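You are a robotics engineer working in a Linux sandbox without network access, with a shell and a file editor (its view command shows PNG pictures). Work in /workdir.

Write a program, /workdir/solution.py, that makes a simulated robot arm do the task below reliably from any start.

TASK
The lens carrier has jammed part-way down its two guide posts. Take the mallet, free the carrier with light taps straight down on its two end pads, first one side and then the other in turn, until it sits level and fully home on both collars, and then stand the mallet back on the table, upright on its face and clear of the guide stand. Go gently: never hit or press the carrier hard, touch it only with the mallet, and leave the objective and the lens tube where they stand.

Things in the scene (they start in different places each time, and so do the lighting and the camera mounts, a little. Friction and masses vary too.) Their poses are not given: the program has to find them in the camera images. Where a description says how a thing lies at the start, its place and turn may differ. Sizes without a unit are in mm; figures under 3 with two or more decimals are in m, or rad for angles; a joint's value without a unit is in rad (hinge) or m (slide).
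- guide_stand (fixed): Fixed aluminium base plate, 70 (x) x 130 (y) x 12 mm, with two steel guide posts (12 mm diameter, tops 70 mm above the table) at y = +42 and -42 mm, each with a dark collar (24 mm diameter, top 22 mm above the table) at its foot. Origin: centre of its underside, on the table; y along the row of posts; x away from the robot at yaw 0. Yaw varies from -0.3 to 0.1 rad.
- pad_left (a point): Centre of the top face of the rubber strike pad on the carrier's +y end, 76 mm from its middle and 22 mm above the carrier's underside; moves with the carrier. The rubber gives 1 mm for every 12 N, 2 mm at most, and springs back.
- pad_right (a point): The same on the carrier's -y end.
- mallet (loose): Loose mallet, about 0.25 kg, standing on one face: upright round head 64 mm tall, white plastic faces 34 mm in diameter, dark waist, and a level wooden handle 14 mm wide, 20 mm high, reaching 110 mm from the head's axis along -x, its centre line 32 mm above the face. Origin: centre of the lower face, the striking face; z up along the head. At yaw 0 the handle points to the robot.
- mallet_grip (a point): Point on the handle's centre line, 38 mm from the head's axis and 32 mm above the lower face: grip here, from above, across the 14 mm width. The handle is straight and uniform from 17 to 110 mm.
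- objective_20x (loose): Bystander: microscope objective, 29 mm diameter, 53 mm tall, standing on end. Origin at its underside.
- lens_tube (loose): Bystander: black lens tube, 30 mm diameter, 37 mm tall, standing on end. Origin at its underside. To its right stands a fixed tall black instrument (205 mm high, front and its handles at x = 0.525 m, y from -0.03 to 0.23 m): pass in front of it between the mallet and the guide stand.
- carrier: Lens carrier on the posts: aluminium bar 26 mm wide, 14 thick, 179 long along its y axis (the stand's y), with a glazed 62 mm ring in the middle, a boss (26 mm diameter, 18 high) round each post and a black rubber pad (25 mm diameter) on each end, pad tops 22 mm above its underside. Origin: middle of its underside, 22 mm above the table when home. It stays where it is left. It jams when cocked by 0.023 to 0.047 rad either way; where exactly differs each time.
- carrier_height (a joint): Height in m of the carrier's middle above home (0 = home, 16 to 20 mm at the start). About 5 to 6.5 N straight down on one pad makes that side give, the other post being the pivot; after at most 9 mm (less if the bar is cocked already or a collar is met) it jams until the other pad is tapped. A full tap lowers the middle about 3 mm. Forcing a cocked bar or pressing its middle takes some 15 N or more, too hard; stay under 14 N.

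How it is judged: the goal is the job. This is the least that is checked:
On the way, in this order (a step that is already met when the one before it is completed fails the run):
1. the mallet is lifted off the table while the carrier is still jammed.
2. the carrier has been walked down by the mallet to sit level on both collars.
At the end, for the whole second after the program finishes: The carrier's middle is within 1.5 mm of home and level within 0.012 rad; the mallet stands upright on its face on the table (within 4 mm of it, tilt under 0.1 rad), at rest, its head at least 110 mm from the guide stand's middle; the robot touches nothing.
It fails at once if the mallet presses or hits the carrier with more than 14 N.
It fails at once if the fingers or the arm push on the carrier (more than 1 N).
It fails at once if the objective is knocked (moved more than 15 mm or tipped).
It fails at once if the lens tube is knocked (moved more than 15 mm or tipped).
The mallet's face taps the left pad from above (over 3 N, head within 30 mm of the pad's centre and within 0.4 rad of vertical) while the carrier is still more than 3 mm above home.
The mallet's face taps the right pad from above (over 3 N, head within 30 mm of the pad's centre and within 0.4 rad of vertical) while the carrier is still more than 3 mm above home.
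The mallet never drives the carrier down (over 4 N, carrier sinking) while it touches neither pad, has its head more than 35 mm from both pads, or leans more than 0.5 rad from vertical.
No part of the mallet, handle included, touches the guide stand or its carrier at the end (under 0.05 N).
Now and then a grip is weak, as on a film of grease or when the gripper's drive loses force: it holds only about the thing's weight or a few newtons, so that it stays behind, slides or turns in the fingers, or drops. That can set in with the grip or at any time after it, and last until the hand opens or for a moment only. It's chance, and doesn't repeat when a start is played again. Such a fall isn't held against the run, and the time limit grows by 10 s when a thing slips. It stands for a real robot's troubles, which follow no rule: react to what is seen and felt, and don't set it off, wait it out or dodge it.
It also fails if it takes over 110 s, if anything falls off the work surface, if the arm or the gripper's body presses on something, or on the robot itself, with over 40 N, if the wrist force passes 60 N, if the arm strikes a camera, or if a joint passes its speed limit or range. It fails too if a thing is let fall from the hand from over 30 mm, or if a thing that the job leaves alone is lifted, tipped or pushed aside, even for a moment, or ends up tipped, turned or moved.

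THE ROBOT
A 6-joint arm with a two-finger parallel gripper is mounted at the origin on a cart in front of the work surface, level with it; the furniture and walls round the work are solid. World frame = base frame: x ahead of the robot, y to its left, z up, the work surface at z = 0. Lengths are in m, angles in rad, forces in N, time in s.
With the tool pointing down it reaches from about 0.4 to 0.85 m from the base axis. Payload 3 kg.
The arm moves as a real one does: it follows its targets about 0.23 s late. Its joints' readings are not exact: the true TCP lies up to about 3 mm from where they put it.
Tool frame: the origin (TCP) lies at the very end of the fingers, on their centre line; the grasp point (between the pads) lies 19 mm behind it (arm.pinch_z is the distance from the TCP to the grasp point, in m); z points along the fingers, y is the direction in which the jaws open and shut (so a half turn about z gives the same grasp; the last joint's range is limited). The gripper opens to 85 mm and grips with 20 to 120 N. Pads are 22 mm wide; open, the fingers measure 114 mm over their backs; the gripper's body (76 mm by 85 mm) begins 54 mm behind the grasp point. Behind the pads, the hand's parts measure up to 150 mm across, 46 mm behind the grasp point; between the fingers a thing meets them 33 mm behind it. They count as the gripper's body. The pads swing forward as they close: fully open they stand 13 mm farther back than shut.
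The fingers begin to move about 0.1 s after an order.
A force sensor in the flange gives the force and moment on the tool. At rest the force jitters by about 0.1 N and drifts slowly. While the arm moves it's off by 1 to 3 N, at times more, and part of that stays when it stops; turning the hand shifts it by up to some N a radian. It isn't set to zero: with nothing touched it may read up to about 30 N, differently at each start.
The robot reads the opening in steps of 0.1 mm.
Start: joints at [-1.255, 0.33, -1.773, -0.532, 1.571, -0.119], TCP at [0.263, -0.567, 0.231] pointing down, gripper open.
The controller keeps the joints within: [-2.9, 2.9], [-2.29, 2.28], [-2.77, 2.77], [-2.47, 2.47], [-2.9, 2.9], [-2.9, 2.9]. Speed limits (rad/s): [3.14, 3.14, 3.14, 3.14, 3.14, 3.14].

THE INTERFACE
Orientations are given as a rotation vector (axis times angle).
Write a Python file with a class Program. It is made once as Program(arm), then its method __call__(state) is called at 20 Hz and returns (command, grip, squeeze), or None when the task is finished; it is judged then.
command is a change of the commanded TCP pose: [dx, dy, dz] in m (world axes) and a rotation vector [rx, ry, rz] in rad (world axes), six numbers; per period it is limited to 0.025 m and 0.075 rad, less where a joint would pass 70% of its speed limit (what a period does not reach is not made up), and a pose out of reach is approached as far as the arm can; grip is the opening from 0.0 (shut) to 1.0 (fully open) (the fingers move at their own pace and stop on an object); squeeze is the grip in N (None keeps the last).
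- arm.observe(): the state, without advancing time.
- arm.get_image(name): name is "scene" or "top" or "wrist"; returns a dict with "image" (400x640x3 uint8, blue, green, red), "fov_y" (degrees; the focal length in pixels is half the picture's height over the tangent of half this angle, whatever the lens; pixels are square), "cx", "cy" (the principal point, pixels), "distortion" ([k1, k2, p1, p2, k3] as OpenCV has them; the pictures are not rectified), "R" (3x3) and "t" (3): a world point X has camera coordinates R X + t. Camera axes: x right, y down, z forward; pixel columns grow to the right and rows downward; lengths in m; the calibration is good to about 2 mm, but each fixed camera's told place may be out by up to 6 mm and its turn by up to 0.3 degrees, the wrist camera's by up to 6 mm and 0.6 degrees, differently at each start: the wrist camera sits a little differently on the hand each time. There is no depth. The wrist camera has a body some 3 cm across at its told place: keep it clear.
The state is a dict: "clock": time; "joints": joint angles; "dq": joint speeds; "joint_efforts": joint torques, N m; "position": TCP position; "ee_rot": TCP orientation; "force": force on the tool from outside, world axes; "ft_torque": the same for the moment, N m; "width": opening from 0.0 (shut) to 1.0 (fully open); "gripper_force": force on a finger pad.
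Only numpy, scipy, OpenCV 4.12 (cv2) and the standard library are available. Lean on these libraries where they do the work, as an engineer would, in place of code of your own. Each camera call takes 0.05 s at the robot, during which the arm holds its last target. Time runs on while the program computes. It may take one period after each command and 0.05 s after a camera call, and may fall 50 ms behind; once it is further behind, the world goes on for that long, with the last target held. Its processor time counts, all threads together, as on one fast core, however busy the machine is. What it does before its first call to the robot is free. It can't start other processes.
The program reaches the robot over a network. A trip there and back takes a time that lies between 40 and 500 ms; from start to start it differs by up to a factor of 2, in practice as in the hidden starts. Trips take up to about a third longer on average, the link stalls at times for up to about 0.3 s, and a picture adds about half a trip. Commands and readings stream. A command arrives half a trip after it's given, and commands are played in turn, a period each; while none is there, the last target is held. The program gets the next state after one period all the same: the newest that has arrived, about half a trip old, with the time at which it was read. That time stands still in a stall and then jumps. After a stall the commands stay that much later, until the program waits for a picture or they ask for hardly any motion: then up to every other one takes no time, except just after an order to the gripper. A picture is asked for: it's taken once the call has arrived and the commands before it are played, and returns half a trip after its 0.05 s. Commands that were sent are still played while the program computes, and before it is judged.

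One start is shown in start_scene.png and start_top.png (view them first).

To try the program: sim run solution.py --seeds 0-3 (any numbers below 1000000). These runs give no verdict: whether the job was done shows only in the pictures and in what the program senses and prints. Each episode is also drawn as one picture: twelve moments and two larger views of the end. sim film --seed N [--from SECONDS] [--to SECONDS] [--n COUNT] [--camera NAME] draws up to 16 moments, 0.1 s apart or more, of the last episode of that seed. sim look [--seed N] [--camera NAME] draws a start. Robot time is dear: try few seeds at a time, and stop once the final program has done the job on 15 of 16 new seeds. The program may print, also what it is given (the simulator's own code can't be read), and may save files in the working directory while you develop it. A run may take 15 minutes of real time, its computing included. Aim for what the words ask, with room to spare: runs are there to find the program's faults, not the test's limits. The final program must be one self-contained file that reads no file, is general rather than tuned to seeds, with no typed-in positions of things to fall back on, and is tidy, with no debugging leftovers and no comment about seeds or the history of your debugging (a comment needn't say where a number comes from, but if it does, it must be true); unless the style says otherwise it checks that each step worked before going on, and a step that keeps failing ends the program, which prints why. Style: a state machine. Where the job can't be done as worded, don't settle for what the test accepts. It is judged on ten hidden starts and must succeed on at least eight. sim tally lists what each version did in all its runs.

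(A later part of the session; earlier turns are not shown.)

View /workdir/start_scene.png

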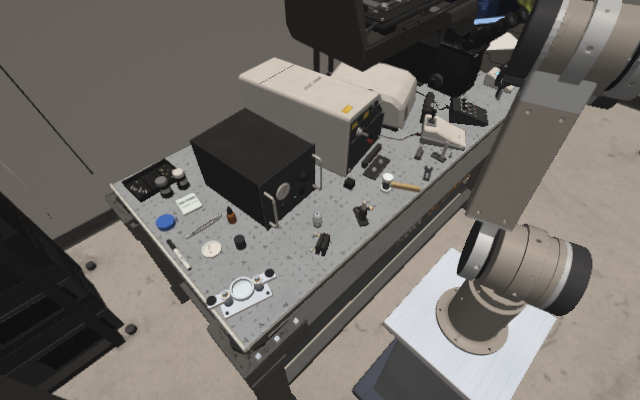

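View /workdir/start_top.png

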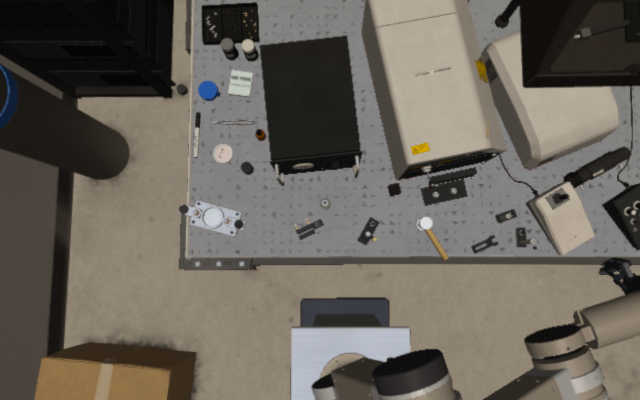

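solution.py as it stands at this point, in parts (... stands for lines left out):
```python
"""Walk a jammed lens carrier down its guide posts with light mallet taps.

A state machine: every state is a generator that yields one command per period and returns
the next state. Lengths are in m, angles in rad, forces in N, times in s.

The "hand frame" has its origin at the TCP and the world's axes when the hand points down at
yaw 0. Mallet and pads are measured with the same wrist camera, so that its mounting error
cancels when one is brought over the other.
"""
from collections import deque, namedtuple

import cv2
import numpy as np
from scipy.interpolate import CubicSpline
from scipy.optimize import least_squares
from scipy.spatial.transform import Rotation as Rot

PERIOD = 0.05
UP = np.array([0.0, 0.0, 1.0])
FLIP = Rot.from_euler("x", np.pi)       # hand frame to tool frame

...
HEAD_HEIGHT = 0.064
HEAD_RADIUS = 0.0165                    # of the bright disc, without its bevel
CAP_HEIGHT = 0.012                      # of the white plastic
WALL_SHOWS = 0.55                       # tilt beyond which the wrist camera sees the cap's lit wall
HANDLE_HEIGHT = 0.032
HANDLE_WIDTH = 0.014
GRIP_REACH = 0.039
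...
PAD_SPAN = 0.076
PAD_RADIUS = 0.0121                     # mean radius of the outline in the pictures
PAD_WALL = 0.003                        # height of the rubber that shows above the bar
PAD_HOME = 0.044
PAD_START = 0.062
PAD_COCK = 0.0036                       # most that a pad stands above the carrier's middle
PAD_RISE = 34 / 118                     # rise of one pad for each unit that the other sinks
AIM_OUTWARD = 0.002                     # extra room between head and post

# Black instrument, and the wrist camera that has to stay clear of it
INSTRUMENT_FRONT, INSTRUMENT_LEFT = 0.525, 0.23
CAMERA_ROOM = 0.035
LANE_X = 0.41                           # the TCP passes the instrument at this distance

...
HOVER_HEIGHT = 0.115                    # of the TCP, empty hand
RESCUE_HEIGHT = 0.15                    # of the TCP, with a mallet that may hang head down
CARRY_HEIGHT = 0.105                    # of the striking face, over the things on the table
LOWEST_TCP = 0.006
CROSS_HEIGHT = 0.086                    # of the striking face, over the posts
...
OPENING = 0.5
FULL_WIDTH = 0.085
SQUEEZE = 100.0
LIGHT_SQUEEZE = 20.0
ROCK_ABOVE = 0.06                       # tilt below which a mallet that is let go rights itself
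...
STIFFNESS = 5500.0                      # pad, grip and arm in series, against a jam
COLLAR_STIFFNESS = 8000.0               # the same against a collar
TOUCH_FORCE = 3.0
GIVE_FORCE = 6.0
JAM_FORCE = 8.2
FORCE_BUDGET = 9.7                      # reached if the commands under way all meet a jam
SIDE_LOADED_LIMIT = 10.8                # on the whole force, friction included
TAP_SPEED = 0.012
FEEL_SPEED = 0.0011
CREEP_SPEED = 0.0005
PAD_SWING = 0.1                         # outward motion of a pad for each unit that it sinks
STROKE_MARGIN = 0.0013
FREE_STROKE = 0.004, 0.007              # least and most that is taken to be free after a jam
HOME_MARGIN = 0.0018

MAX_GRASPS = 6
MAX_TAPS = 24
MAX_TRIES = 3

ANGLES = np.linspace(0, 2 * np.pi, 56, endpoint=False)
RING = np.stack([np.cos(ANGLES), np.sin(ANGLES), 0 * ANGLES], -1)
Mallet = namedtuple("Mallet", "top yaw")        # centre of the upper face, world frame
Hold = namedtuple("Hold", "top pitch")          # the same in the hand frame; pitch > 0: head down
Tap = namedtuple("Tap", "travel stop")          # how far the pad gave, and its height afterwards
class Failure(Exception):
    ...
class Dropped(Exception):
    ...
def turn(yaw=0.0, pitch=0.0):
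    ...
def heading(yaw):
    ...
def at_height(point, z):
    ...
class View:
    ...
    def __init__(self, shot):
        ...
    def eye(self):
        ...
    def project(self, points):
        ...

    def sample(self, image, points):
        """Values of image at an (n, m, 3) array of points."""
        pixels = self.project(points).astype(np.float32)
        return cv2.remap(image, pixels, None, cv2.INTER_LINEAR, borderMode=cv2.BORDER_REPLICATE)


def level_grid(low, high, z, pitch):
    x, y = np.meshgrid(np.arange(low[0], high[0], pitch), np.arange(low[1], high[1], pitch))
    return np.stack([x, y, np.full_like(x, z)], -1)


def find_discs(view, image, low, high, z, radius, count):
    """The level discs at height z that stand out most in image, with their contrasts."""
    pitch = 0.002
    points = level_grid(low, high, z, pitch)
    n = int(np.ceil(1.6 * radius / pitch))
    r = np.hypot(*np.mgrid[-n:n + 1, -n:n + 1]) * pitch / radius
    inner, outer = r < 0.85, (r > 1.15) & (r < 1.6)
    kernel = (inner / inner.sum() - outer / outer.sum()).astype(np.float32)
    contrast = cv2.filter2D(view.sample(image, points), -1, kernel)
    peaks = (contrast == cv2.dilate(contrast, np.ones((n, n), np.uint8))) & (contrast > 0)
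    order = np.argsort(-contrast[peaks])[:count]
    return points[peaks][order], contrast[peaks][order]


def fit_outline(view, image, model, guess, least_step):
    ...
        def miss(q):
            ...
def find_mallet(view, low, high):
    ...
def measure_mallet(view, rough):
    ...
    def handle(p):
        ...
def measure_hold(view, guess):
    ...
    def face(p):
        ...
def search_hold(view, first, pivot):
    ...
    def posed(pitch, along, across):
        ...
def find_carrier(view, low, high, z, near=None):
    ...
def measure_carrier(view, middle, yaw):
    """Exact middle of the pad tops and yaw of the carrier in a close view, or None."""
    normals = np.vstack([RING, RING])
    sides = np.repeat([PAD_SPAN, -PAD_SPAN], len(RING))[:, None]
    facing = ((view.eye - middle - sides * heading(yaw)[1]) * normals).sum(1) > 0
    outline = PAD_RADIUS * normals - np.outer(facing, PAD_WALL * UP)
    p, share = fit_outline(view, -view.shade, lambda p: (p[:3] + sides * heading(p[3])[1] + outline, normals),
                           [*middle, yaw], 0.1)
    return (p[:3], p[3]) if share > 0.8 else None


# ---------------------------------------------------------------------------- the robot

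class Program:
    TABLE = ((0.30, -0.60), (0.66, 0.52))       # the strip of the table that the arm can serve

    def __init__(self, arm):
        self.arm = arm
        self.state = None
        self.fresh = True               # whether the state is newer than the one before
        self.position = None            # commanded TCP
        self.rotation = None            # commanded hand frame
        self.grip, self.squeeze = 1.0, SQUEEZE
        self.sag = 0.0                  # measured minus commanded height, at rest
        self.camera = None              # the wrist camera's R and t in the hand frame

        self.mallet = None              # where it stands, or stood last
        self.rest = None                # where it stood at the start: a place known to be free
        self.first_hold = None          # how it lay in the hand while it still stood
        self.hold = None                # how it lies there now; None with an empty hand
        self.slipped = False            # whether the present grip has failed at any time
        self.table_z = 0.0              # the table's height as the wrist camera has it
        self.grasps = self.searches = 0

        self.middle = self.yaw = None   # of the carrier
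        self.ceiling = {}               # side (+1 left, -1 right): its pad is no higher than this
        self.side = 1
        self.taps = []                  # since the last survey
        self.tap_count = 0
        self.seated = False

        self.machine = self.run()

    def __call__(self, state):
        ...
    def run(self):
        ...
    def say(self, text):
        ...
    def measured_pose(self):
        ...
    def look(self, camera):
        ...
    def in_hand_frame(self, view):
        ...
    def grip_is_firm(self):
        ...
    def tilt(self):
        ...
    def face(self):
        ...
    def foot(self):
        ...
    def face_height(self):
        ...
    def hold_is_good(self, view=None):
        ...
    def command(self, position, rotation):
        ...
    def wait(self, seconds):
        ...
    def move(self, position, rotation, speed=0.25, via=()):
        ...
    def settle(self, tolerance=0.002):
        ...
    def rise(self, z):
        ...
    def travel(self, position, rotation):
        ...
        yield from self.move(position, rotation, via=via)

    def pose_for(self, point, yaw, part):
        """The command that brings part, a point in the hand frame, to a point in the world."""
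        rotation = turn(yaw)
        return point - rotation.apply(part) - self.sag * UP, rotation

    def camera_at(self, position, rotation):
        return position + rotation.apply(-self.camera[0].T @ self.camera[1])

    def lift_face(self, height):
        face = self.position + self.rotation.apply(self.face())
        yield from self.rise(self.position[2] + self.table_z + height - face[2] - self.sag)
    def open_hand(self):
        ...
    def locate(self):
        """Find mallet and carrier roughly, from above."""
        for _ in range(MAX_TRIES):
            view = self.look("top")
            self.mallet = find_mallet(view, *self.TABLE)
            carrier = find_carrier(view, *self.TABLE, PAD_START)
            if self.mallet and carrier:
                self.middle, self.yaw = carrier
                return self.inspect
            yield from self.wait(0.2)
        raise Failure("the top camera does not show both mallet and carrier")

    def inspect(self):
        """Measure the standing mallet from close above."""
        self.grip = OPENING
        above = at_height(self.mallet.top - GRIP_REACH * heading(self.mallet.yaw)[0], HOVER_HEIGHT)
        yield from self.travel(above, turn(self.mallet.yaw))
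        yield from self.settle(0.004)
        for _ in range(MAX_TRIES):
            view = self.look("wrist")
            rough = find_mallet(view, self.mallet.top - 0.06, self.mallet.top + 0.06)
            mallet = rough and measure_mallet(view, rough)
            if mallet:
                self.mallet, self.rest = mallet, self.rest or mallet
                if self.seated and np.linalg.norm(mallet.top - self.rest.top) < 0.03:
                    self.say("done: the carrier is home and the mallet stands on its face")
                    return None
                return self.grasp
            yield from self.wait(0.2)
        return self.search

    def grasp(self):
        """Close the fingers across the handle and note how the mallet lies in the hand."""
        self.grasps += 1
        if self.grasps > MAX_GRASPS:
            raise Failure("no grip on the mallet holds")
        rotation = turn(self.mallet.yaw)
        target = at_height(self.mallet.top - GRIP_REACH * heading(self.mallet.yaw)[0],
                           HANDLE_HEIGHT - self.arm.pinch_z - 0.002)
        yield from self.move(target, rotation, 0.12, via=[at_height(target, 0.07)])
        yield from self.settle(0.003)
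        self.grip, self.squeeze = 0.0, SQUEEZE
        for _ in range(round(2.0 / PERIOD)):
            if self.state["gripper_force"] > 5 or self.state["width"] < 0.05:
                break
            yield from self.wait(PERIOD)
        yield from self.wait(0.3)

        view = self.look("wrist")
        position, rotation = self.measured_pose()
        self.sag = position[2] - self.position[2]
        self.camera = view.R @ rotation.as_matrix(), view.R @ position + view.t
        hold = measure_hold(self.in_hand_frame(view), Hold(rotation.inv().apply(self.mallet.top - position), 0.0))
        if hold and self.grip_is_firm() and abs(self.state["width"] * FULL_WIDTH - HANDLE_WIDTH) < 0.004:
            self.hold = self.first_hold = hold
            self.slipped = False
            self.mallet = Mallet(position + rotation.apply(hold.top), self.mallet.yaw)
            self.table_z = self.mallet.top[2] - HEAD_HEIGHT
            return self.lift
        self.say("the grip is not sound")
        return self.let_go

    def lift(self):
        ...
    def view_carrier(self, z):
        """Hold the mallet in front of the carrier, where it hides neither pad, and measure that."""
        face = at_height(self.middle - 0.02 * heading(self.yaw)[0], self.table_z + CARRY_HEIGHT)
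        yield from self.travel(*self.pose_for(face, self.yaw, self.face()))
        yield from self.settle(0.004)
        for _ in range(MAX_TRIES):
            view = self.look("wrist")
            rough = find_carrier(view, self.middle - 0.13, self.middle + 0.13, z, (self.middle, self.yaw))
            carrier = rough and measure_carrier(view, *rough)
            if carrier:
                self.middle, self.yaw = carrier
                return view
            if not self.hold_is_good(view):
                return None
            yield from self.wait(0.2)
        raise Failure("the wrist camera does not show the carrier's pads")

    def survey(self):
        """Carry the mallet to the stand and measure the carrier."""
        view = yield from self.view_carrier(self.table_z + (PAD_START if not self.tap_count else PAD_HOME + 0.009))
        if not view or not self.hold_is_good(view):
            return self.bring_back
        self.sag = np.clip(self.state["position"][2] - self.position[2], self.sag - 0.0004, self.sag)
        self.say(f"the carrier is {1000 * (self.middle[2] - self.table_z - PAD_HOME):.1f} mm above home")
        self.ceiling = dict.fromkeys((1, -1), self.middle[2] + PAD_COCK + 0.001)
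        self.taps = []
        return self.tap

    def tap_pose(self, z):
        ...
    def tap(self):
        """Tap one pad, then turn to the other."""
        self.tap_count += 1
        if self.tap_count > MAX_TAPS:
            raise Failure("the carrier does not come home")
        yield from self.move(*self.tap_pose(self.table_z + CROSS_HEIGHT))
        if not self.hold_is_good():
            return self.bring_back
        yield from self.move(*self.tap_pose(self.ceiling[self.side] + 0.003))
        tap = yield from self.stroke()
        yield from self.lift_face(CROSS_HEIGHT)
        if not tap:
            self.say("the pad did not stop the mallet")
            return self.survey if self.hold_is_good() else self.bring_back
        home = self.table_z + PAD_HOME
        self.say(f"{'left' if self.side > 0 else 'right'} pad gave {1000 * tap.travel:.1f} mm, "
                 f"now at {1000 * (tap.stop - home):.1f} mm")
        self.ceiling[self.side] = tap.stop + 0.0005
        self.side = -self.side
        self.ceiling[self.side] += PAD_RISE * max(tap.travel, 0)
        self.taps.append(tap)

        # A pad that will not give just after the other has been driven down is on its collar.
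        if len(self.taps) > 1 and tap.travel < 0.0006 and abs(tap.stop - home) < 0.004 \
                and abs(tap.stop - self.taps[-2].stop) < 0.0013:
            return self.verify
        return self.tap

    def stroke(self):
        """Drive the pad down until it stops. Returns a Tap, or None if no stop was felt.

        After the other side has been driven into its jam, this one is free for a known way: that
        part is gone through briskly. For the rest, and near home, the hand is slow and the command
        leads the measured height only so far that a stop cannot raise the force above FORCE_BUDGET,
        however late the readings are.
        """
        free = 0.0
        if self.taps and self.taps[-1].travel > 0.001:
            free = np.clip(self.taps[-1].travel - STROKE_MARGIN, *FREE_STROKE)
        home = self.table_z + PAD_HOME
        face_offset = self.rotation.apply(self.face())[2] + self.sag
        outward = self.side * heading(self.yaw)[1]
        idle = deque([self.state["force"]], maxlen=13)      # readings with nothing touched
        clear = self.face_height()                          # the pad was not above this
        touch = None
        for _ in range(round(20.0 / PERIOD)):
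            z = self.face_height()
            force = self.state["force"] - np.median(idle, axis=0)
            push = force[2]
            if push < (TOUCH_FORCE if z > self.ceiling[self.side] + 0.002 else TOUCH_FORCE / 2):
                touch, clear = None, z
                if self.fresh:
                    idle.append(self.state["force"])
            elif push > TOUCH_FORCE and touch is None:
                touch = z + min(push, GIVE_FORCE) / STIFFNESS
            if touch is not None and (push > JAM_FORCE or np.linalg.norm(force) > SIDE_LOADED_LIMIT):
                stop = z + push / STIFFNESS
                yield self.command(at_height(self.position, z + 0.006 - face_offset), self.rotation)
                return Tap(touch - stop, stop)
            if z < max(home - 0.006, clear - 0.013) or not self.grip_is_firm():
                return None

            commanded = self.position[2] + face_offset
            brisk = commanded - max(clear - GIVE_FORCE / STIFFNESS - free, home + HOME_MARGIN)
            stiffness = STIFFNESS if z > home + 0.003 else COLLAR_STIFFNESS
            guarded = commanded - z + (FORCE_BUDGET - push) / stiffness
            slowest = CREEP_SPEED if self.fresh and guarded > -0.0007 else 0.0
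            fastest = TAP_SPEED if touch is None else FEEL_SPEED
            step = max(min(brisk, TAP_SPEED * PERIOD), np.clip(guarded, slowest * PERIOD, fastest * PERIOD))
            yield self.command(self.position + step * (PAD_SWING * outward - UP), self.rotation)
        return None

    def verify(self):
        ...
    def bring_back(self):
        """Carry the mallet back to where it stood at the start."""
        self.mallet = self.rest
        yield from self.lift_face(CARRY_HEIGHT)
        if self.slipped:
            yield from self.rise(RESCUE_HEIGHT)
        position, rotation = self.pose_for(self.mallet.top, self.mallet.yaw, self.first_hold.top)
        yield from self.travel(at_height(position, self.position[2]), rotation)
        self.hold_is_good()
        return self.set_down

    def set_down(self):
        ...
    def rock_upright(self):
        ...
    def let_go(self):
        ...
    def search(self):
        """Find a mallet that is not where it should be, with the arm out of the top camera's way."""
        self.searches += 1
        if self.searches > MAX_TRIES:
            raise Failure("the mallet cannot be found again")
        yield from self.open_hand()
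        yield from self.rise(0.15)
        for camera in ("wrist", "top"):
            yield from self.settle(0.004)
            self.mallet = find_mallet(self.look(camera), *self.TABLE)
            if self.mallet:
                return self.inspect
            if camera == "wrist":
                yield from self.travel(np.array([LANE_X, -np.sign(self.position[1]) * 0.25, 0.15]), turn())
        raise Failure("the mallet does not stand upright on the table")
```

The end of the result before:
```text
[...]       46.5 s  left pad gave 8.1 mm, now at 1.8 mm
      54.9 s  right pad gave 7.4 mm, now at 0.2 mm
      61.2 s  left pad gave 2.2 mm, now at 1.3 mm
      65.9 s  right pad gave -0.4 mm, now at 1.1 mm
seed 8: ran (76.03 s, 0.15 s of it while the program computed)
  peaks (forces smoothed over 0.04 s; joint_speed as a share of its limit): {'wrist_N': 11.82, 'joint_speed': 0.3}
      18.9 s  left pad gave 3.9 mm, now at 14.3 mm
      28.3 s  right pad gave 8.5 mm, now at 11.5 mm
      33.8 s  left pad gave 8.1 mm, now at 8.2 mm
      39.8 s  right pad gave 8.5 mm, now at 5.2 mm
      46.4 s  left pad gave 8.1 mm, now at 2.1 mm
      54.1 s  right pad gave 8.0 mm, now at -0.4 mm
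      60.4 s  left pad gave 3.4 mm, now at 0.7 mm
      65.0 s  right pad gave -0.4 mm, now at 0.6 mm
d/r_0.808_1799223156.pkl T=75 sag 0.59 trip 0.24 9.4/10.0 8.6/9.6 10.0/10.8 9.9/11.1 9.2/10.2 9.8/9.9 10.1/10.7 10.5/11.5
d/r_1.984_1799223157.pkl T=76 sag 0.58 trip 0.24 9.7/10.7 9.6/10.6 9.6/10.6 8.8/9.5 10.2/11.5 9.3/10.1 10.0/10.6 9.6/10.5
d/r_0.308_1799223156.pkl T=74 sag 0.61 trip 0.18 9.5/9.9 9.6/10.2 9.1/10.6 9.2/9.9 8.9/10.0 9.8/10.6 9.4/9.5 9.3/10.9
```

```bash
cd /workdir; python3 - <<'E'
s=open('solution.py').read()
def rep(a,b):
    global s
    assert s.count(a)==1,a
    s=s.replace(a,b)
rep('''            if mallet:
                self.mallet, self.rest = mallet, self.rest or mallet
                if self.seated and np.linalg.norm(mallet.top - self.rest.top) < 0.03:
''','''            if mallet and (not self.first_hold or abs(mallet.top[2] - HEAD_HEIGHT - self.table_z) < 0.005):
                self.mallet, self.rest = mallet, self.rest or mallet
                if self.seated and np.hypot(*(mallet.top - self.middle)[:2]) > CLEAR_OF_STAND:
''')
rep('''        self.grip = OPENING
        above = at_height(self.mallet.top - GRIP_REACH * heading(self.mallet.yaw)[0], HOVER_HEIGHT)
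        yield from self.travel(above, turn(self.mallet.yaw))
''','''        if not self.can_reach_mallet():
            raise Failure("the mallet stands where the hand cannot take it safely")
        self.grip = OPENING
        yield from self.travel(self.over_handle(HOVER_HEIGHT), turn(self.mallet.yaw))
''')
rep('''        target = at_height(self.mallet.top - GRIP_REACH * heading(self.mallet.yaw)[0],
                           HANDLE_HEIGHT - self.arm.pinch_z - 0.002)
        yield from self.move(target, rotation, 0.12, via=[at_height(target, 0.07)])
''','''        target = self.over_handle(HANDLE_HEIGHT - self.arm.pinch_z - 0.002)
        yield from self.move(target, rotation, 0.12, via=[self.over_handle(0.07)])
''')
rep('''    def camera_at(''','''    def over_handle(self, z):
        return at_height(self.mallet.top - GRIP_REACH * heading(self.mallet.yaw)[0], z)

    def can_reach_mallet(self):
        """Whether hand and camera can get to the handle, clear of the carrier and the instruments."""
        grip = self.over_handle(0.0)
        camera = grip + 0.085 * heading(self.mallet.yaw)[0]
        across, along, _ = np.abs(turn(self.yaw).inv().apply(grip - self.middle))
        by_carrier = across < 0.06 and along < 0.13
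        by_instruments = max(grip[0], camera[0]) > INSTRUMENT_FRONT + 0.015 and grip[1] < INSTRUMENT_LEFT + 0.07
        return np.linalg.norm(grip) > 0.36 and abs(self.mallet.yaw) < 2.0 and not (by_carrier or by_instruments)

    def camera_at(''')
rep("AIM_OUTWARD =","CLEAR_OF_STAND = 0.21                   # from here not even the handle reaches the carrier\nAIM_OUTWARD =")
rep('''            self.say("the pad did not stop the mallet")
''','''            self.misses += 1
            if self.misses > MAX_TRIES:
                raise Failure("the taps keep ending without a stop being felt")
            self.say("the tap was broken off")
''')
rep("        self.tap_count = 0\n","        self.tap_count = self.misses = 0\n")
rep('''        # A pad that will not give just after the other has been driven down is on its collar.
        if len(self.taps) > 1 and tap.travel < 0.0006 and abs(tap.stop - home) < 0.004 \\
                and abs(tap.stop - self.taps[-2].stop) < 0.0013:
            return self.verify
        return self.tap
''','''        return self.verify if self.feels_home() else self.tap

    def feels_home(self):
        """A side that will not give just after the other has been driven down is on its collar."""
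        if len(self.taps) < 2:
            return False
        before, last = self.taps[-2:]
        level = abs(last.stop - before.stop) < 0.0013 or before.travel < NO_TRAVEL
        return last.travel < NO_TRAVEL and level and abs(last.stop - self.table_z - PAD_HOME) < 0.004
''')
rep("HOME_MARGIN = 0.0018","HOME_MARGIN = 0.0018                    # the brisk part ends this far above home\nNO_TRAVEL = 0.0006")
a=s.index('        for camera in ("wrist", "top")')
s=s[:a]+'''        yield from self.settle(0.004)
        self.mallet = find_mallet(self.look("wrist"), self.position - 0.2, self.position + 0.2)
        if not self.mallet:
            yield from self.travel(np.array([LANE_X, -0.25 * np.sign(self.position[1]), RESCUE_HEIGHT]), turn())
            yield from self.settle(0.004)
            self.mallet = find_mallet(self.look("top"), *TABLE)
        if not self.mallet:
            raise Failure("the mallet is not standing upright anywhere on the table")
        return self.inspect
'''
rep("self.rise(0.15)","self.rise(RESCUE_HEIGHT)")
rep('"the mallet cannot be found again"','"the mallet cannot be found standing on its face"')
rep('''    TABLE = ((0.30, -0.60), (0.66, 0.52))       # the strip of the table that the arm can serve

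''','')
s=s.replace("*self.TABLE","*TABLE")
rep("# Mallet\n","TABLE = (0.30, -0.60), (0.66, 0.52)     # corners of the strip that is searched for things\n\n# Mallet\n")
rep('''        hold = measure_hold(self.in_hand_frame(view), Hold(rotation.inv().apply(self.mallet.top - position), 0.0))
''','''        expected = Hold(rotation.inv().apply(self.mallet.top - position), 0.0)
        hold = measure_hold(self.in_hand_frame(view), expected)
''')
rep('''        view = yield from self.view_carrier(self.table_z + (PAD_START if not self.tap_count else PAD_HOME + 0.009))
''','''        height = (PAD_START + PAD_HOME) / 2 if self.tap_count else PAD_START
        view = yield from self.view_carrier(self.table_z + height)
''')
rep("def level_grid(low, high, z, pitch):\n    x, y = np.meshgrid(np.arange(low[0], high[0], pitch), np.arange(low[1], high[1], pitch))\n    return np.stack([x, y, np.full_like(x, z)], -1)\n\n\n","")
rep('''    pitch = 0.002
    points = level_grid(low, high, z, pitch)
    n = int(np.ceil(1.6 * radius / pitch))
    r = np.hypot(*np.mgrid[-n:n + 1, -n:n + 1]) * pitch / radius
''','''    cell = 0.002
    x, y = np.meshgrid(np.arange(low[0], high[0], cell), np.arange(low[1], high[1], cell))
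    points = np.stack([x, y, np.full_like(x, z)], -1)
    n = int(np.ceil(1.6 * radius / cell))
    r = np.hypot(*np.mgrid[-n:n + 1, -n:n + 1]) * cell / radius
''')
rep("    def stroke(self):","    def stroke(self):")
rep('''cancels when one is brought over the other.
''','''cancels when one is brought over the other.

    locate > inspect > grasp > lift > survey > tap (left, right, ...) > verify
           > bring_back > set_down > let_go > inspect > end

A grip that is weak or has slipped leads through set_down (and rock_upright) to a new grasp;
a mallet that has been dropped is looked for in search.
''')
open('solution.py','w').write(s)
E
cat > cl.py <<'E'
from solution import *
import pickle,glob,os,sys
for f in sorted(glob.glob('d/r_*.pkl'),key=os.path.getmtime)[-int(sys.argv[1]):]:
  log,shots,x=pickle.load(open(f,'rb'))
  cam=-x['camera'][0].T@x['camera'][1]
  C=np.array([l['position']+(Rot.from_rotvec(l['ee_rot'])*FLIP.inv()).apply(cam) for l in log])
  d=np.linalg.norm(np.maximum(np.c_[.525-C[:,0],np.maximum(C[:,1]-.23,-.03-C[:,1]),C[:,2]-.205],0),axis=1)
  print(f,'cam-box %.0f'%(d.min()*1e3),'q3 %.2f'%min(l['joints'][2] for l in log),'rmin %.3f'%min(np.hypot(*l['position'][:2]) for l in log))
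E
python3 cl.py 21; sed -n '/^class Program/,$p' solution.py; sed -n 1,100p solution.py
```

```text
d/r_0.965_1799222236.pkl cam-box 35 q3 -2.60 rmin 0.412
d/r_7.882_1799222236.pkl cam-box 64 q3 -2.61 rmin 0.412
d/r_6.118_1799222236.pkl cam-box 26 q3 -2.60 rmin 0.410
d/r_9.360_1799222236.pkl cam-box 35 q3 -2.60 rmin 0.413
d/r_2.745_1799222287.pkl cam-box 61 q3 -2.60 rmin 0.412
d/r_8.633_1799222414.pkl cam-box 59 q3 -2.60 rmin 0.412
d/r_7.983_1799222414.pkl cam-box 55 q3 -2.60 rmin 0.412
d/r_9.465_1799222414.pkl cam-box 34 q3 -2.60 rmin 0.411
d/r_1.984_1799222414.pkl cam-box 58 q3 -2.62 rmin 0.406
d/r_1.543_1799222467.pkl cam-box 55 q3 -2.62 rmin 0.404
d/r_3.292_1799222469.pkl cam-box 64 q3 -2.60 rmin 0.412
d/r_1.430_1799222474.pkl cam-box 59 q3 -2.62 rmin 0.406
d/r_0.808_1799222471.pkl cam-box 56 q3 -2.61 rmin 0.412
d/r_9.677_1799222620.pkl cam-box 60 q3 -2.60 rmin 0.412
d/r_9.677_1799222752.pkl cam-box 62 q3 -2.66 rmin 0.390
d/r_0.308_1799222822.pkl cam-box 60 q3 -2.60 rmin 0.412
d/r_0.965_1799222950.pkl cam-box 36 q3 -2.60 rmin 0.412
d/r_9.677_1799223112.pkl cam-box 62 q3 -2.60 rmin 0.412
d/r_0.808_1799223156.pkl cam-box 56 q3 -2.61 rmin 0.412
d/r_1.984_1799223157.pkl cam-box 58 q3 -2.62 rmin 0.407
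d/r_0.308_1799223156.pkl cam-box 60 q3 -2.60 rmin 0.412
class Program:
    def __init__(self, arm):
        self.arm = arm
        self.state = None
        self.fresh = True               # whether the state is newer than the one before
        self.position = None            # commanded TCP
        self.rotation = None            # commanded hand frame
        self.grip, self.squeeze = 1.0, SQUEEZE
        self.sag = 0.0                  # measured minus commanded height, at rest
        self.camera = None              # the wrist camera's R and t in the hand frame

        self.mallet = None              # where it stands, or stood last
        self.rest = None                # where it stood at the start: a place known to be free
        self.first_hold = None          # how it lay in the hand while it still stood
        self.hold = None                # how it lies there now; None with an empty hand
        self.slipped = False            # whether the present grip has failed at any time
        self.table_z = 0.0              # the table's height as the wrist camera has it
        self.grasps = self.searches = 0

        self.middle = self.yaw = None   # of the carrier
        self.ceiling = {}               # side (+1 left, -1 right): its pad is no higher than this
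        self.side = 1
        self.taps = []                  # since the last survey
        self.tap_count = self.misses = 0
        self.seated = False

        self.machine = self.run()

    def __call__(self, state):
        self.fresh = self.state is None or state["clock"] > self.state["clock"]
        self.state = state
        command = next(self.machine, None)
        return None if command is None else (command, self.grip, self.squeeze)

    def run(self):
        self.position, self.rotation = self.measured_pose()
        step = self.locate
        while step:
            self.say(step.__name__)
            try:
                step = yield from step()
            except Dropped:
                self.hold = None
                step = self.search
            except Failure as failure:
                self.say(f"giving up: {failure}")
                return

    def say(self, text):
        print(f"{self.state['clock']:6.1f} s  {text}")

    # ------------------------------------------------------------------------ senses

    def measured_pose(self):
        return np.array(self.state["position"]), Rot.from_rotvec(self.state["ee_rot"]) * FLIP.inv()

    def look(self, camera):
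        view = View(self.arm.get_image(camera))
        self.state = self.arm.observe()
        return view

    def in_hand_frame(self, view):
        view.R, view.t = self.camera
        return view

    def grip_is_firm(self):
        return self.state["gripper_force"] > 0.85 * SQUEEZE

    def tilt(self):
        """How far the mallet has turned in the fingers."""
        return self.hold.pitch - self.first_hold.pitch

    def face(self):
        """Centre of the striking face in the hand frame."""
        return self.hold.top - HEAD_HEIGHT * turn(pitch=self.tilt()).apply(UP)

    def foot(self):
        """The lowest point of the striking face in the hand frame."""
        return self.face() + turn(pitch=self.tilt()).apply([np.sign(self.tilt()) * HEAD_RADIUS, 0, 0])

    def face_height(self):
        position, rotation = self.measured_pose()
        return (position + rotation.apply(self.face()))[2]

    def hold_is_good(self, view=None):
        """Look at the mallet in the hand and tell whether it is still fit to tap with."""
        view = self.in_hand_frame(view or self.look("wrist"))
        hold = measure_hold(view, self.first_hold)
        if hold and np.linalg.norm(hold.top - self.first_hold.top) < 0.0015:
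            self.hold = Hold(hold.top, self.first_hold.pitch)
            if not self.grip_is_firm():
                self.slipped = True
                self.say("the grip has gone weak")
        else:
            self.hold = search_hold(view, self.first_hold, self.arm.pinch_z * UP) or self.hold
            self.slipped = True
            self.say(f"the mallet has slipped in the fingers (tilt {self.tilt():.2f} rad)")
        return not self.slipped

    # ------------------------------------------------------------------------ motions

    def command(self, position, rotation):
        if self.hold and self.state["width"] * FULL_WIDTH < 0.3 * HANDLE_WIDTH:
            raise Dropped
        change = np.r_[position - self.position, (rotation * self.rotation.inv()).as_rotvec()]
        self.position, self.rotation = position, rotation
        return change

    def wait(self, seconds):
        for _ in range(round(seconds / PERIOD)):
            yield self.command(self.position, self.rotation)

    def move(self, position, rotation, speed=0.25, via=()):
        """Go smoothly to a pose, through the via points; speed is the mean speed."""
        points = np.array([self.position, *via, position])
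        lengths = np.r_[0, np.cumsum(np.linalg.norm(np.diff(points, axis=0), axis=1) + 1e-9)]
        path = CubicSpline(lengths / lengths[-1], points)
        start, swing = self.rotation, (rotation * self.rotation.inv()).as_rotvec()
        duration = max(lengths[-1] / speed, np.linalg.norm(swing) / 0.7, np.sqrt(lengths[-1] / 0.2))
        count = int(np.ceil(duration / PERIOD))
        for u in 0.5 - 0.5 * np.cos(np.pi * np.arange(1, count + 1) / count):
            yield self.command(path(u), Rot.from_rotvec(u * swing) * start)

    def settle(self, tolerance=0.002):
        """Wait until the arm has arrived."""
        for _ in range(round(3.0 / PERIOD)):
            error = self.state["position"] - self.position - self.sag * UP
            if np.linalg.norm(error) < tolerance and np.abs(self.state["dq"]).max() < 0.02:
                return
            yield from self.wait(PERIOD)
        if np.linalg.norm(error) > 0.01:
            raise Failure("the arm does not reach its target")

    def rise(self, z):
        """Go straight up until the TCP is at least at height z."""
        if z > self.position[2]:
            yield from self.move(at_height(self.position, z), self.rotation)

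    def travel(self, position, rotation):
        """Move at the present height, in front of the instrument if the way leads past it."""
        via = []
        if position[1] * self.position[1] < 0:
            via = [np.array([LANE_X, 0.0, (position[2] + self.position[2]) / 2])]
        yield from self.move(position, rotation, via=via)

    def pose_for(self, point, yaw, part):
        """The command that brings part, a point in the hand frame, to a point in the world."""
        rotation = turn(yaw)
        return point - rotation.apply(part) - self.sag * UP, rotation

    def over_handle(self, z):
        return at_height(self.mallet.top - GRIP_REACH * heading(self.mallet.yaw)[0], z)

    def can_reach_mallet(self):
        """Whether hand and camera can get to the handle, clear of the carrier and the instruments."""
        grip = self.over_handle(0.0)
        camera = grip + 0.085 * heading(self.mallet.yaw)[0]
        across, along, _ = np.abs(turn(self.yaw).inv().apply(grip - self.middle))
        by_carrier = across < 0.06 and along < 0.13
        by_instruments = max(grip[0], camera[0]) > INSTRUMENT_FRONT + 0.015 and grip[1] < INSTRUMENT_LEFT + 0.07
        return np.linalg.norm(grip) > 0.36 and abs(self.mallet.yaw) < 2.0 and not (by_carrier or by_instruments)

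    def camera_at(self, position, rotation):
        return position + rotation.apply(-self.camera[0].T @ self.camera[1])

    def lift_face(self, height):
        face = self.position + self.rotation.apply(self.face())
        yield from self.rise(self.position[2] + self.table_z + height - face[2] - self.sag)

    def open_hand(self):
        self.hold, self.grip = None, OPENING
        for _ in range(round(3.0 / PERIOD)):
            if abs(self.state["width"] - OPENING) < 0.05:
                return
            yield from self.wait(PERIOD)
        raise Failure("the fingers do not open")

    # ------------------------------------------------------------------------ states

    def locate(self):
        """Find mallet and carrier roughly, from above."""
        for _ in range(MAX_TRIES):
            view = self.look("top")
            self.mallet = find_mallet(view, *TABLE)
            carrier = find_carrier(view, *TABLE, PAD_START)
            if self.mallet and carrier:
                self.middle, self.yaw = carrier
                return self.inspect
            yield from self.wait(0.2)
        raise Failure("the top camera does not show both mallet and carrier")

    def inspect(self):
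        """Measure the standing mallet from close above."""
        if not self.can_reach_mallet():
            raise Failure("the mallet stands where the hand cannot take it safely")
        self.grip = OPENING
        yield from self.travel(self.over_handle(HOVER_HEIGHT), turn(self.mallet.yaw))
        yield from self.settle(0.004)
        for _ in range(MAX_TRIES):
            view = self.look("wrist")
            rough = find_mallet(view, self.mallet.top - 0.06, self.mallet.top + 0.06)
            mallet = rough and measure_mallet(view, rough)
            if mallet and (not self.first_hold or abs(mallet.top[2] - HEAD_HEIGHT - self.table_z) < 0.005):
                self.mallet, self.rest = mallet, self.rest or mallet
                if self.seated and np.hypot(*(mallet.top - self.middle)[:2]) > CLEAR_OF_STAND:
                    self.say("done: the carrier is home and the mallet stands on its face")
                    return None
                return self.grasp
            yield from self.wait(0.2)
        return self.search

    def grasp(self):
        """Close the fingers across the handle and note how the mallet lies in the hand."""
        self.grasps += 1
        if self.grasps > MAX_GRASPS:
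            raise Failure("no grip on the mallet holds")
        rotation = turn(self.mallet.yaw)
        target = self.over_handle(HANDLE_HEIGHT - self.arm.pinch_z - 0.002)
        yield from self.move(target, rotation, 0.12, via=[self.over_handle(0.07)])
        yield from self.settle(0.003)
        self.grip, self.squeeze = 0.0, SQUEEZE
        for _ in range(round(2.0 / PERIOD)):
            if self.state["gripper_force"] > 5 or self.state["width"] < 0.05:
                break
            yield from self.wait(PERIOD)
        yield from self.wait(0.3)

        view = self.look("wrist")
        position, rotation = self.measured_pose()
        self.sag = position[2] - self.position[2]
        self.camera = view.R @ rotation.as_matrix(), view.R @ position + view.t
        expected = Hold(rotation.inv().apply(self.mallet.top - position), 0.0)
        hold = measure_hold(self.in_hand_frame(view), expected)
        if hold and self.grip_is_firm() and abs(self.state["width"] * FULL_WIDTH - HANDLE_WIDTH) < 0.004:
            self.hold = self.first_hold = hold
            self.slipped = False
            self.mallet = Mallet(position + rotation.apply(hold.top), self.mallet.yaw)
            self.table_z = self.mallet.top[2] - HEAD_HEIGHT
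            return self.lift
        self.say("the grip is not sound")
        return self.let_go

    def lift(self):
        """Raise the mallet a little and see that it has come along before going higher."""
        yield from self.lift_face(0.008)
        yield from self.settle(0.003)
        if not self.hold_is_good():
            return self.set_down
        yield from self.lift_face(CARRY_HEIGHT)
        return self.bring_back if self.seated else self.survey

    def view_carrier(self, z):
        """Hold the mallet in front of the carrier, where it hides neither pad, and measure that."""
        face = at_height(self.middle - 0.02 * heading(self.yaw)[0], self.table_z + CARRY_HEIGHT)
        yield from self.travel(*self.pose_for(face, self.yaw, self.face()))
        yield from self.settle(0.004)
        for _ in range(MAX_TRIES):
            view = self.look("wrist")
            rough = find_carrier(view, self.middle - 0.13, self.middle + 0.13, z, (self.middle, self.yaw))
            carrier = rough and measure_carrier(view, *rough)
            if carrier:
                self.middle, self.yaw = carrier
                return view
            if not self.hold_is_good(view):
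                return None
            yield from self.wait(0.2)
        raise Failure("the wrist camera does not show the carrier's pads")

    def survey(self):
        """Carry the mallet to the stand and measure the carrier."""
        height = (PAD_START + PAD_HOME) / 2 if self.tap_count else PAD_START
        view = yield from self.view_carrier(self.table_z + height)
        if not view or not self.hold_is_good(view):
            return self.bring_back
        self.sag = np.clip(self.state["position"][2] - self.position[2], self.sag - 0.0004, self.sag)
        self.say(f"the carrier is {1000 * (self.middle[2] - self.table_z - PAD_HOME):.1f} mm above home")
        self.ceiling = dict.fromkeys((1, -1), self.middle[2] + PAD_COCK + 0.001)
        self.taps = []
        return self.tap

    def tap_pose(self, z):
        """The pose over the present pad: handle square to the bar, unless the camera needs room."""
        face = at_height(self.middle + self.side * (PAD_SPAN + AIM_OUTWARD) * heading(self.yaw)[1], z)
        for extra in np.arange(0.0, 0.81, 0.05):
            position, rotation = self.pose_for(face, self.yaw + extra, self.face())
            x, y, _ = self.camera_at(position, rotation)
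            if np.hypot(max(INSTRUMENT_FRONT - x, 0), max(y - INSTRUMENT_LEFT, 0)) > CAMERA_ROOM:
                break
        return position, rotation

    def tap(self):
        """Tap one pad, then turn to the other."""
        self.tap_count += 1
        if self.tap_count > MAX_TAPS:
            raise Failure("the carrier does not come home")
        yield from self.move(*self.tap_pose(self.table_z + CROSS_HEIGHT))
        if not self.hold_is_good():
            return self.bring_back
        yield from self.move(*self.tap_pose(self.ceiling[self.side] + 0.003))
        tap = yield from self.stroke()
        yield from self.lift_face(CROSS_HEIGHT)
        if not tap:
            self.misses += 1
            if self.misses > MAX_TRIES:
                raise Failure("the taps keep ending without a stop being felt")
            self.say("the tap was broken off")
            return self.survey if self.hold_is_good() else self.bring_back
        home = self.table_z + PAD_HOME
        self.say(f"{'left' if self.side > 0 else 'right'} pad gave {1000 * tap.travel:.1f} mm, "
                 f"now at {1000 * (tap.stop - home):.1f} mm")
        self.ceiling[self.side] = tap.stop + 0.0005
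        self.side = -self.side
        self.ceiling[self.side] += PAD_RISE * max(tap.travel, 0)
        self.taps.append(tap)

        return self.verify if self.feels_home() else self.tap

    def feels_home(self):
        """A side that will not give just after the other has been driven down is on its collar."""
        if len(self.taps) < 2:
            return False
        before, last = self.taps[-2:]
        level = abs(last.stop - before.stop) < 0.0013 or before.travel < NO_TRAVEL
        return last.travel < NO_TRAVEL and level and abs(last.stop - self.table_z - PAD_HOME) < 0.004

    def stroke(self):
        """Drive the pad down until it stops. Returns a Tap, or None if no stop was felt.

        After the other side has been driven into its jam, this one is free for a known way: that
        part is gone through briskly. For the rest, and near home, the hand is slow and the command
        leads the measured height only so far that a stop cannot raise the force above FORCE_BUDGET,
        however late the readings are.
        """
        free = 0.0
        if self.taps and self.taps[-1].travel > 0.001:
            free = np.clip(self.taps[-1].travel - STROKE_MARGIN, *FREE_STROKE)
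        home = self.table_z + PAD_HOME
        face_offset = self.rotation.apply(self.face())[2] + self.sag
        outward = self.side * heading(self.yaw)[1]
        idle = deque([self.state["force"]], maxlen=13)      # readings with nothing touched
        clear = self.face_height()                          # the pad was not above this
        touch = None
        for _ in range(round(20.0 / PERIOD)):
            z = self.face_height()
            force = self.state["force"] - np.median(idle, axis=0)
            push = force[2]
            if push < (TOUCH_FORCE if z > self.ceiling[self.side] + 0.002 else TOUCH_FORCE / 2):
                touch, clear = None, z
                if self.fresh:
                    idle.append(self.state["force"])
            elif push > TOUCH_FORCE and touch is None:
                touch = z + min(push, GIVE_FORCE) / STIFFNESS
            if touch is not None and (push > JAM_FORCE or np.linalg.norm(force) > SIDE_LOADED_LIMIT):
                stop = z + push / STIFFNESS
                yield self.command(at_height(self.position, z + 0.006 - face_offset), self.rotation)
                return Tap(touch - stop, stop)
            if z < max(home - 0.006, clear - 0.013) or not self.grip_is_firm():
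                return None

            commanded = self.position[2] + face_offset
            brisk = commanded - max(clear - GIVE_FORCE / STIFFNESS - free, home + HOME_MARGIN)
            stiffness = STIFFNESS if z > home + 0.003 else COLLAR_STIFFNESS
            guarded = commanded - z + (FORCE_BUDGET - push) / stiffness
            slowest = CREEP_SPEED if self.fresh and guarded > -0.0007 else 0.0
            fastest = TAP_SPEED if touch is None else FEEL_SPEED
            step = max(min(brisk, TAP_SPEED * PERIOD), np.clip(guarded, slowest * PERIOD, fastest * PERIOD))
            yield self.command(self.position + step * (PAD_SWING * outward - UP), self.rotation)
        return None

    def verify(self):
        """Confirm by sight what was felt: the carrier is home."""
        view = yield from self.view_carrier(self.table_z + PAD_HOME)
        if not view:
            return self.bring_back
        height = self.middle[2] - self.table_z - PAD_HOME
        self.say(f"the carrier is {1000 * height:.1f} mm above home")
        self.seated = height < 0.004
        return self.bring_back if self.seated else self.survey

    def bring_back(self):
        """Carry the mallet back to where it stood at the start."""
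        self.mallet = self.rest
        yield from self.lift_face(CARRY_HEIGHT)
        if self.slipped:
            yield from self.rise(RESCUE_HEIGHT)
        position, rotation = self.pose_for(self.mallet.top, self.mallet.yaw, self.first_hold.top)
        yield from self.travel(at_height(position, self.position[2]), rotation)
        self.hold_is_good()
        return self.set_down

    def set_down(self):
        """Lower the mallet until the table bears it."""
        ahead = heading(self.mallet.yaw)[0]
        place = at_height(self.mallet.top, self.table_z) + np.sign(self.tilt()) * HEAD_RADIUS * ahead
        position, rotation = self.pose_for(place, self.mallet.yaw, self.foot())
        if self.tilt() > ROCK_ABOVE:
            position -= ahead * max(self.camera_at(position, rotation)[0] + 0.015 - INSTRUMENT_FRONT, 0)
        gap, lead = (0.007, 0.002) if self.slipped else (0.003, 0.0012)
        yield from self.move(position + gap * UP, rotation, 0.1)
        yield from self.settle()
        idle, lowest = self.state["force"][2], max(position[2] - 1.5 * gap, LOWEST_TCP)
        for _ in range(round(10.0 / PERIOD)):
            z = self.state["position"][2] - self.sag
            if self.state["force"][2] - idle > TOUCH_FORCE or z < lowest:
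                break
            step = np.clip(self.position[2] - z + lead, 0, lead / 6)
            yield self.command(self.position - step * UP, self.rotation)
        yield self.command(at_height(self.position, z), self.rotation)
        return self.rock_upright if self.slipped else self.let_go

    def rock_upright(self):
        """Swing a tilted mallet about its rim onto its face, letting it turn in a light grip."""
        idle = self.state["force"]
        for _ in range(MAX_TRIES + 1):
            self.hold_is_good()
            if abs(self.tilt()) < ROCK_ABOVE:
                break
            self.squeeze = LIGHT_SQUEEZE
            start, lever = self.position - 0.001 * UP, self.arm.pinch_z * UP - self.foot()
            for angle in np.linspace(0.0, self.tilt(), 2 + int(abs(self.tilt()) / (0.4 * PERIOD))):
                position = start + self.rotation.apply(turn(pitch=-angle).apply(lever) - lever)
                if np.linalg.norm(self.state["force"] - idle) > 20 or position[2] < LOWEST_TCP:
                    break
                yield self.command(position, self.rotation)
            yield from self.wait(0.4)
        return self.let_go

    def let_go(self):
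        """Open the hand and draw it up."""
        yield from self.open_hand()
        yield from self.rise(HOVER_HEIGHT)
        return self.inspect

    def search(self):
        """Find a mallet that is not where it should be, with the arm out of the top camera's way."""
        self.searches += 1
        if self.searches > MAX_TRIES:
            raise Failure("the mallet cannot be found standing on its face")
        yield from self.open_hand()
        yield from self.rise(RESCUE_HEIGHT)
        yield from self.settle(0.004)
        self.mallet = find_mallet(self.look("wrist"), self.position - 0.2, self.position + 0.2)
        if not self.mallet:
            yield from self.travel(np.array([LANE_X, -0.25 * np.sign(self.position[1]), RESCUE_HEIGHT]), turn())
            yield from self.settle(0.004)
            self.mallet = find_mallet(self.look("top"), *TABLE)
        if not self.mallet:
            raise Failure("the mallet is not standing upright anywhere on the table")
        return self.inspect
"""Walk a jammed lens carrier down its guide posts with light mallet taps.

A state machine: every state is a generator that yields one command per period and returns
the next state. Lengths are in m, angles in rad, forces in N, times in s.

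The "hand frame" has its origin at the TCP and the world's axes when the hand points down at
yaw 0. Mallet and pads are measured with the same wrist camera, so that its mounting error
cancels when one is brought over the other.

    locate > inspect > grasp > lift > survey > tap (left, right, ...) > verify
           > bring_back > set_down > let_go > inspect > end

A grip that is weak or has slipped leads through set_down (and rock_upright) to a new grasp;
a mallet that has been dropped is looked for in search.
"""
from collections import deque, namedtuple

import cv2
import numpy as np
from scipy.interpolate import CubicSpline
from scipy.optimize import least_squares
from scipy.spatial.transform import Rotation as Rot

PERIOD = 0.05
UP = np.array([0.0, 0.0, 1.0])
FLIP = Rot.from_euler("x", np.pi)       # hand frame to tool frame

TABLE = (0.30, -0.60), (0.66, 0.52)     # corners of the strip that is searched for things

# Mallet
HEAD_HEIGHT = 0.064
HEAD_RADIUS = 0.0165                    # of the bright disc, without its bevel
CAP_HEIGHT = 0.012                      # of the white plastic
WALL_SHOWS = 0.55                       # tilt beyond which the wrist camera sees the cap's lit wall
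HANDLE_HEIGHT = 0.032
HANDLE_WIDTH = 0.014
GRIP_REACH = 0.039

# Stand and carrier
PAD_SPAN = 0.076
PAD_RADIUS = 0.0121                     # mean radius of the outline in the pictures
PAD_WALL = 0.003                        # height of the rubber that shows above the bar
PAD_HOME = 0.044
PAD_START = 0.062
PAD_COCK = 0.0036                       # most that a pad stands above the carrier's middle
PAD_RISE = 34 / 118                     # rise of one pad for each unit that the other sinks
CLEAR_OF_STAND = 0.21                   # from here not even the handle reaches the carrier
AIM_OUTWARD = 0.002                     # extra room between head and post

# Black instrument, and the wrist camera that has to stay clear of it
INSTRUMENT_FRONT, INSTRUMENT_LEFT = 0.525, 0.23
CAMERA_ROOM = 0.035
LANE_X = 0.41                           # the TCP passes the instrument at this distance

# Heights above the table
HOVER_HEIGHT = 0.115                    # of the TCP, empty hand
RESCUE_HEIGHT = 0.15                    # of the TCP, with a mallet that may hang head down
CARRY_HEIGHT = 0.105                    # of the striking face, over the things on the table
LOWEST_TCP = 0.006
CROSS_HEIGHT = 0.086                    # of the striking face, over the posts

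# Hand
OPENING = 0.5
FULL_WIDTH = 0.085
SQUEEZE = 100.0
LIGHT_SQUEEZE = 20.0
ROCK_ABOVE = 0.06                       # tilt below which a mallet that is let go rights itself

# Taps
STIFFNESS = 5500.0                      # pad, grip and arm in series, against a jam
COLLAR_STIFFNESS = 8000.0               # the same against a collar
TOUCH_FORCE = 3.0
GIVE_FORCE = 6.0
JAM_FORCE = 8.2
FORCE_BUDGET = 9.7                      # reached if the commands under way all meet a jam
SIDE_LOADED_LIMIT = 10.8                # on the whole force, friction included
TAP_SPEED = 0.012
FEEL_SPEED = 0.0011
CREEP_SPEED = 0.0005
PAD_SWING = 0.1                         # outward motion of a pad for each unit that it sinks
STROKE_MARGIN = 0.0013
FREE_STROKE = 0.004, 0.007              # least and most that is taken to be free after a jam
HOME_MARGIN = 0.0018                    # the brisk part ends this far above home
NO_TRAVEL = 0.0006

MAX_GRASPS = 6
MAX_TAPS = 24
MAX_TRIES = 3

ANGLES = np.linspace(0, 2 * np.pi, 56, endpoint=False)
RING = np.stack([np.cos(ANGLES), np.sin(ANGLES), 0 * ANGLES], -1)

Mallet = namedtuple("Mallet", "top yaw")        # centre of the upper face, world frame
Hold = namedtuple("Hold", "top pitch")          # the same in the hand frame; pitch > 0: head down
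Tap = namedtuple("Tap", "travel stop")          # how far the pad gave, and its height afterwards


class Failure(Exception):
    """A step keeps failing: the program ends."""
```

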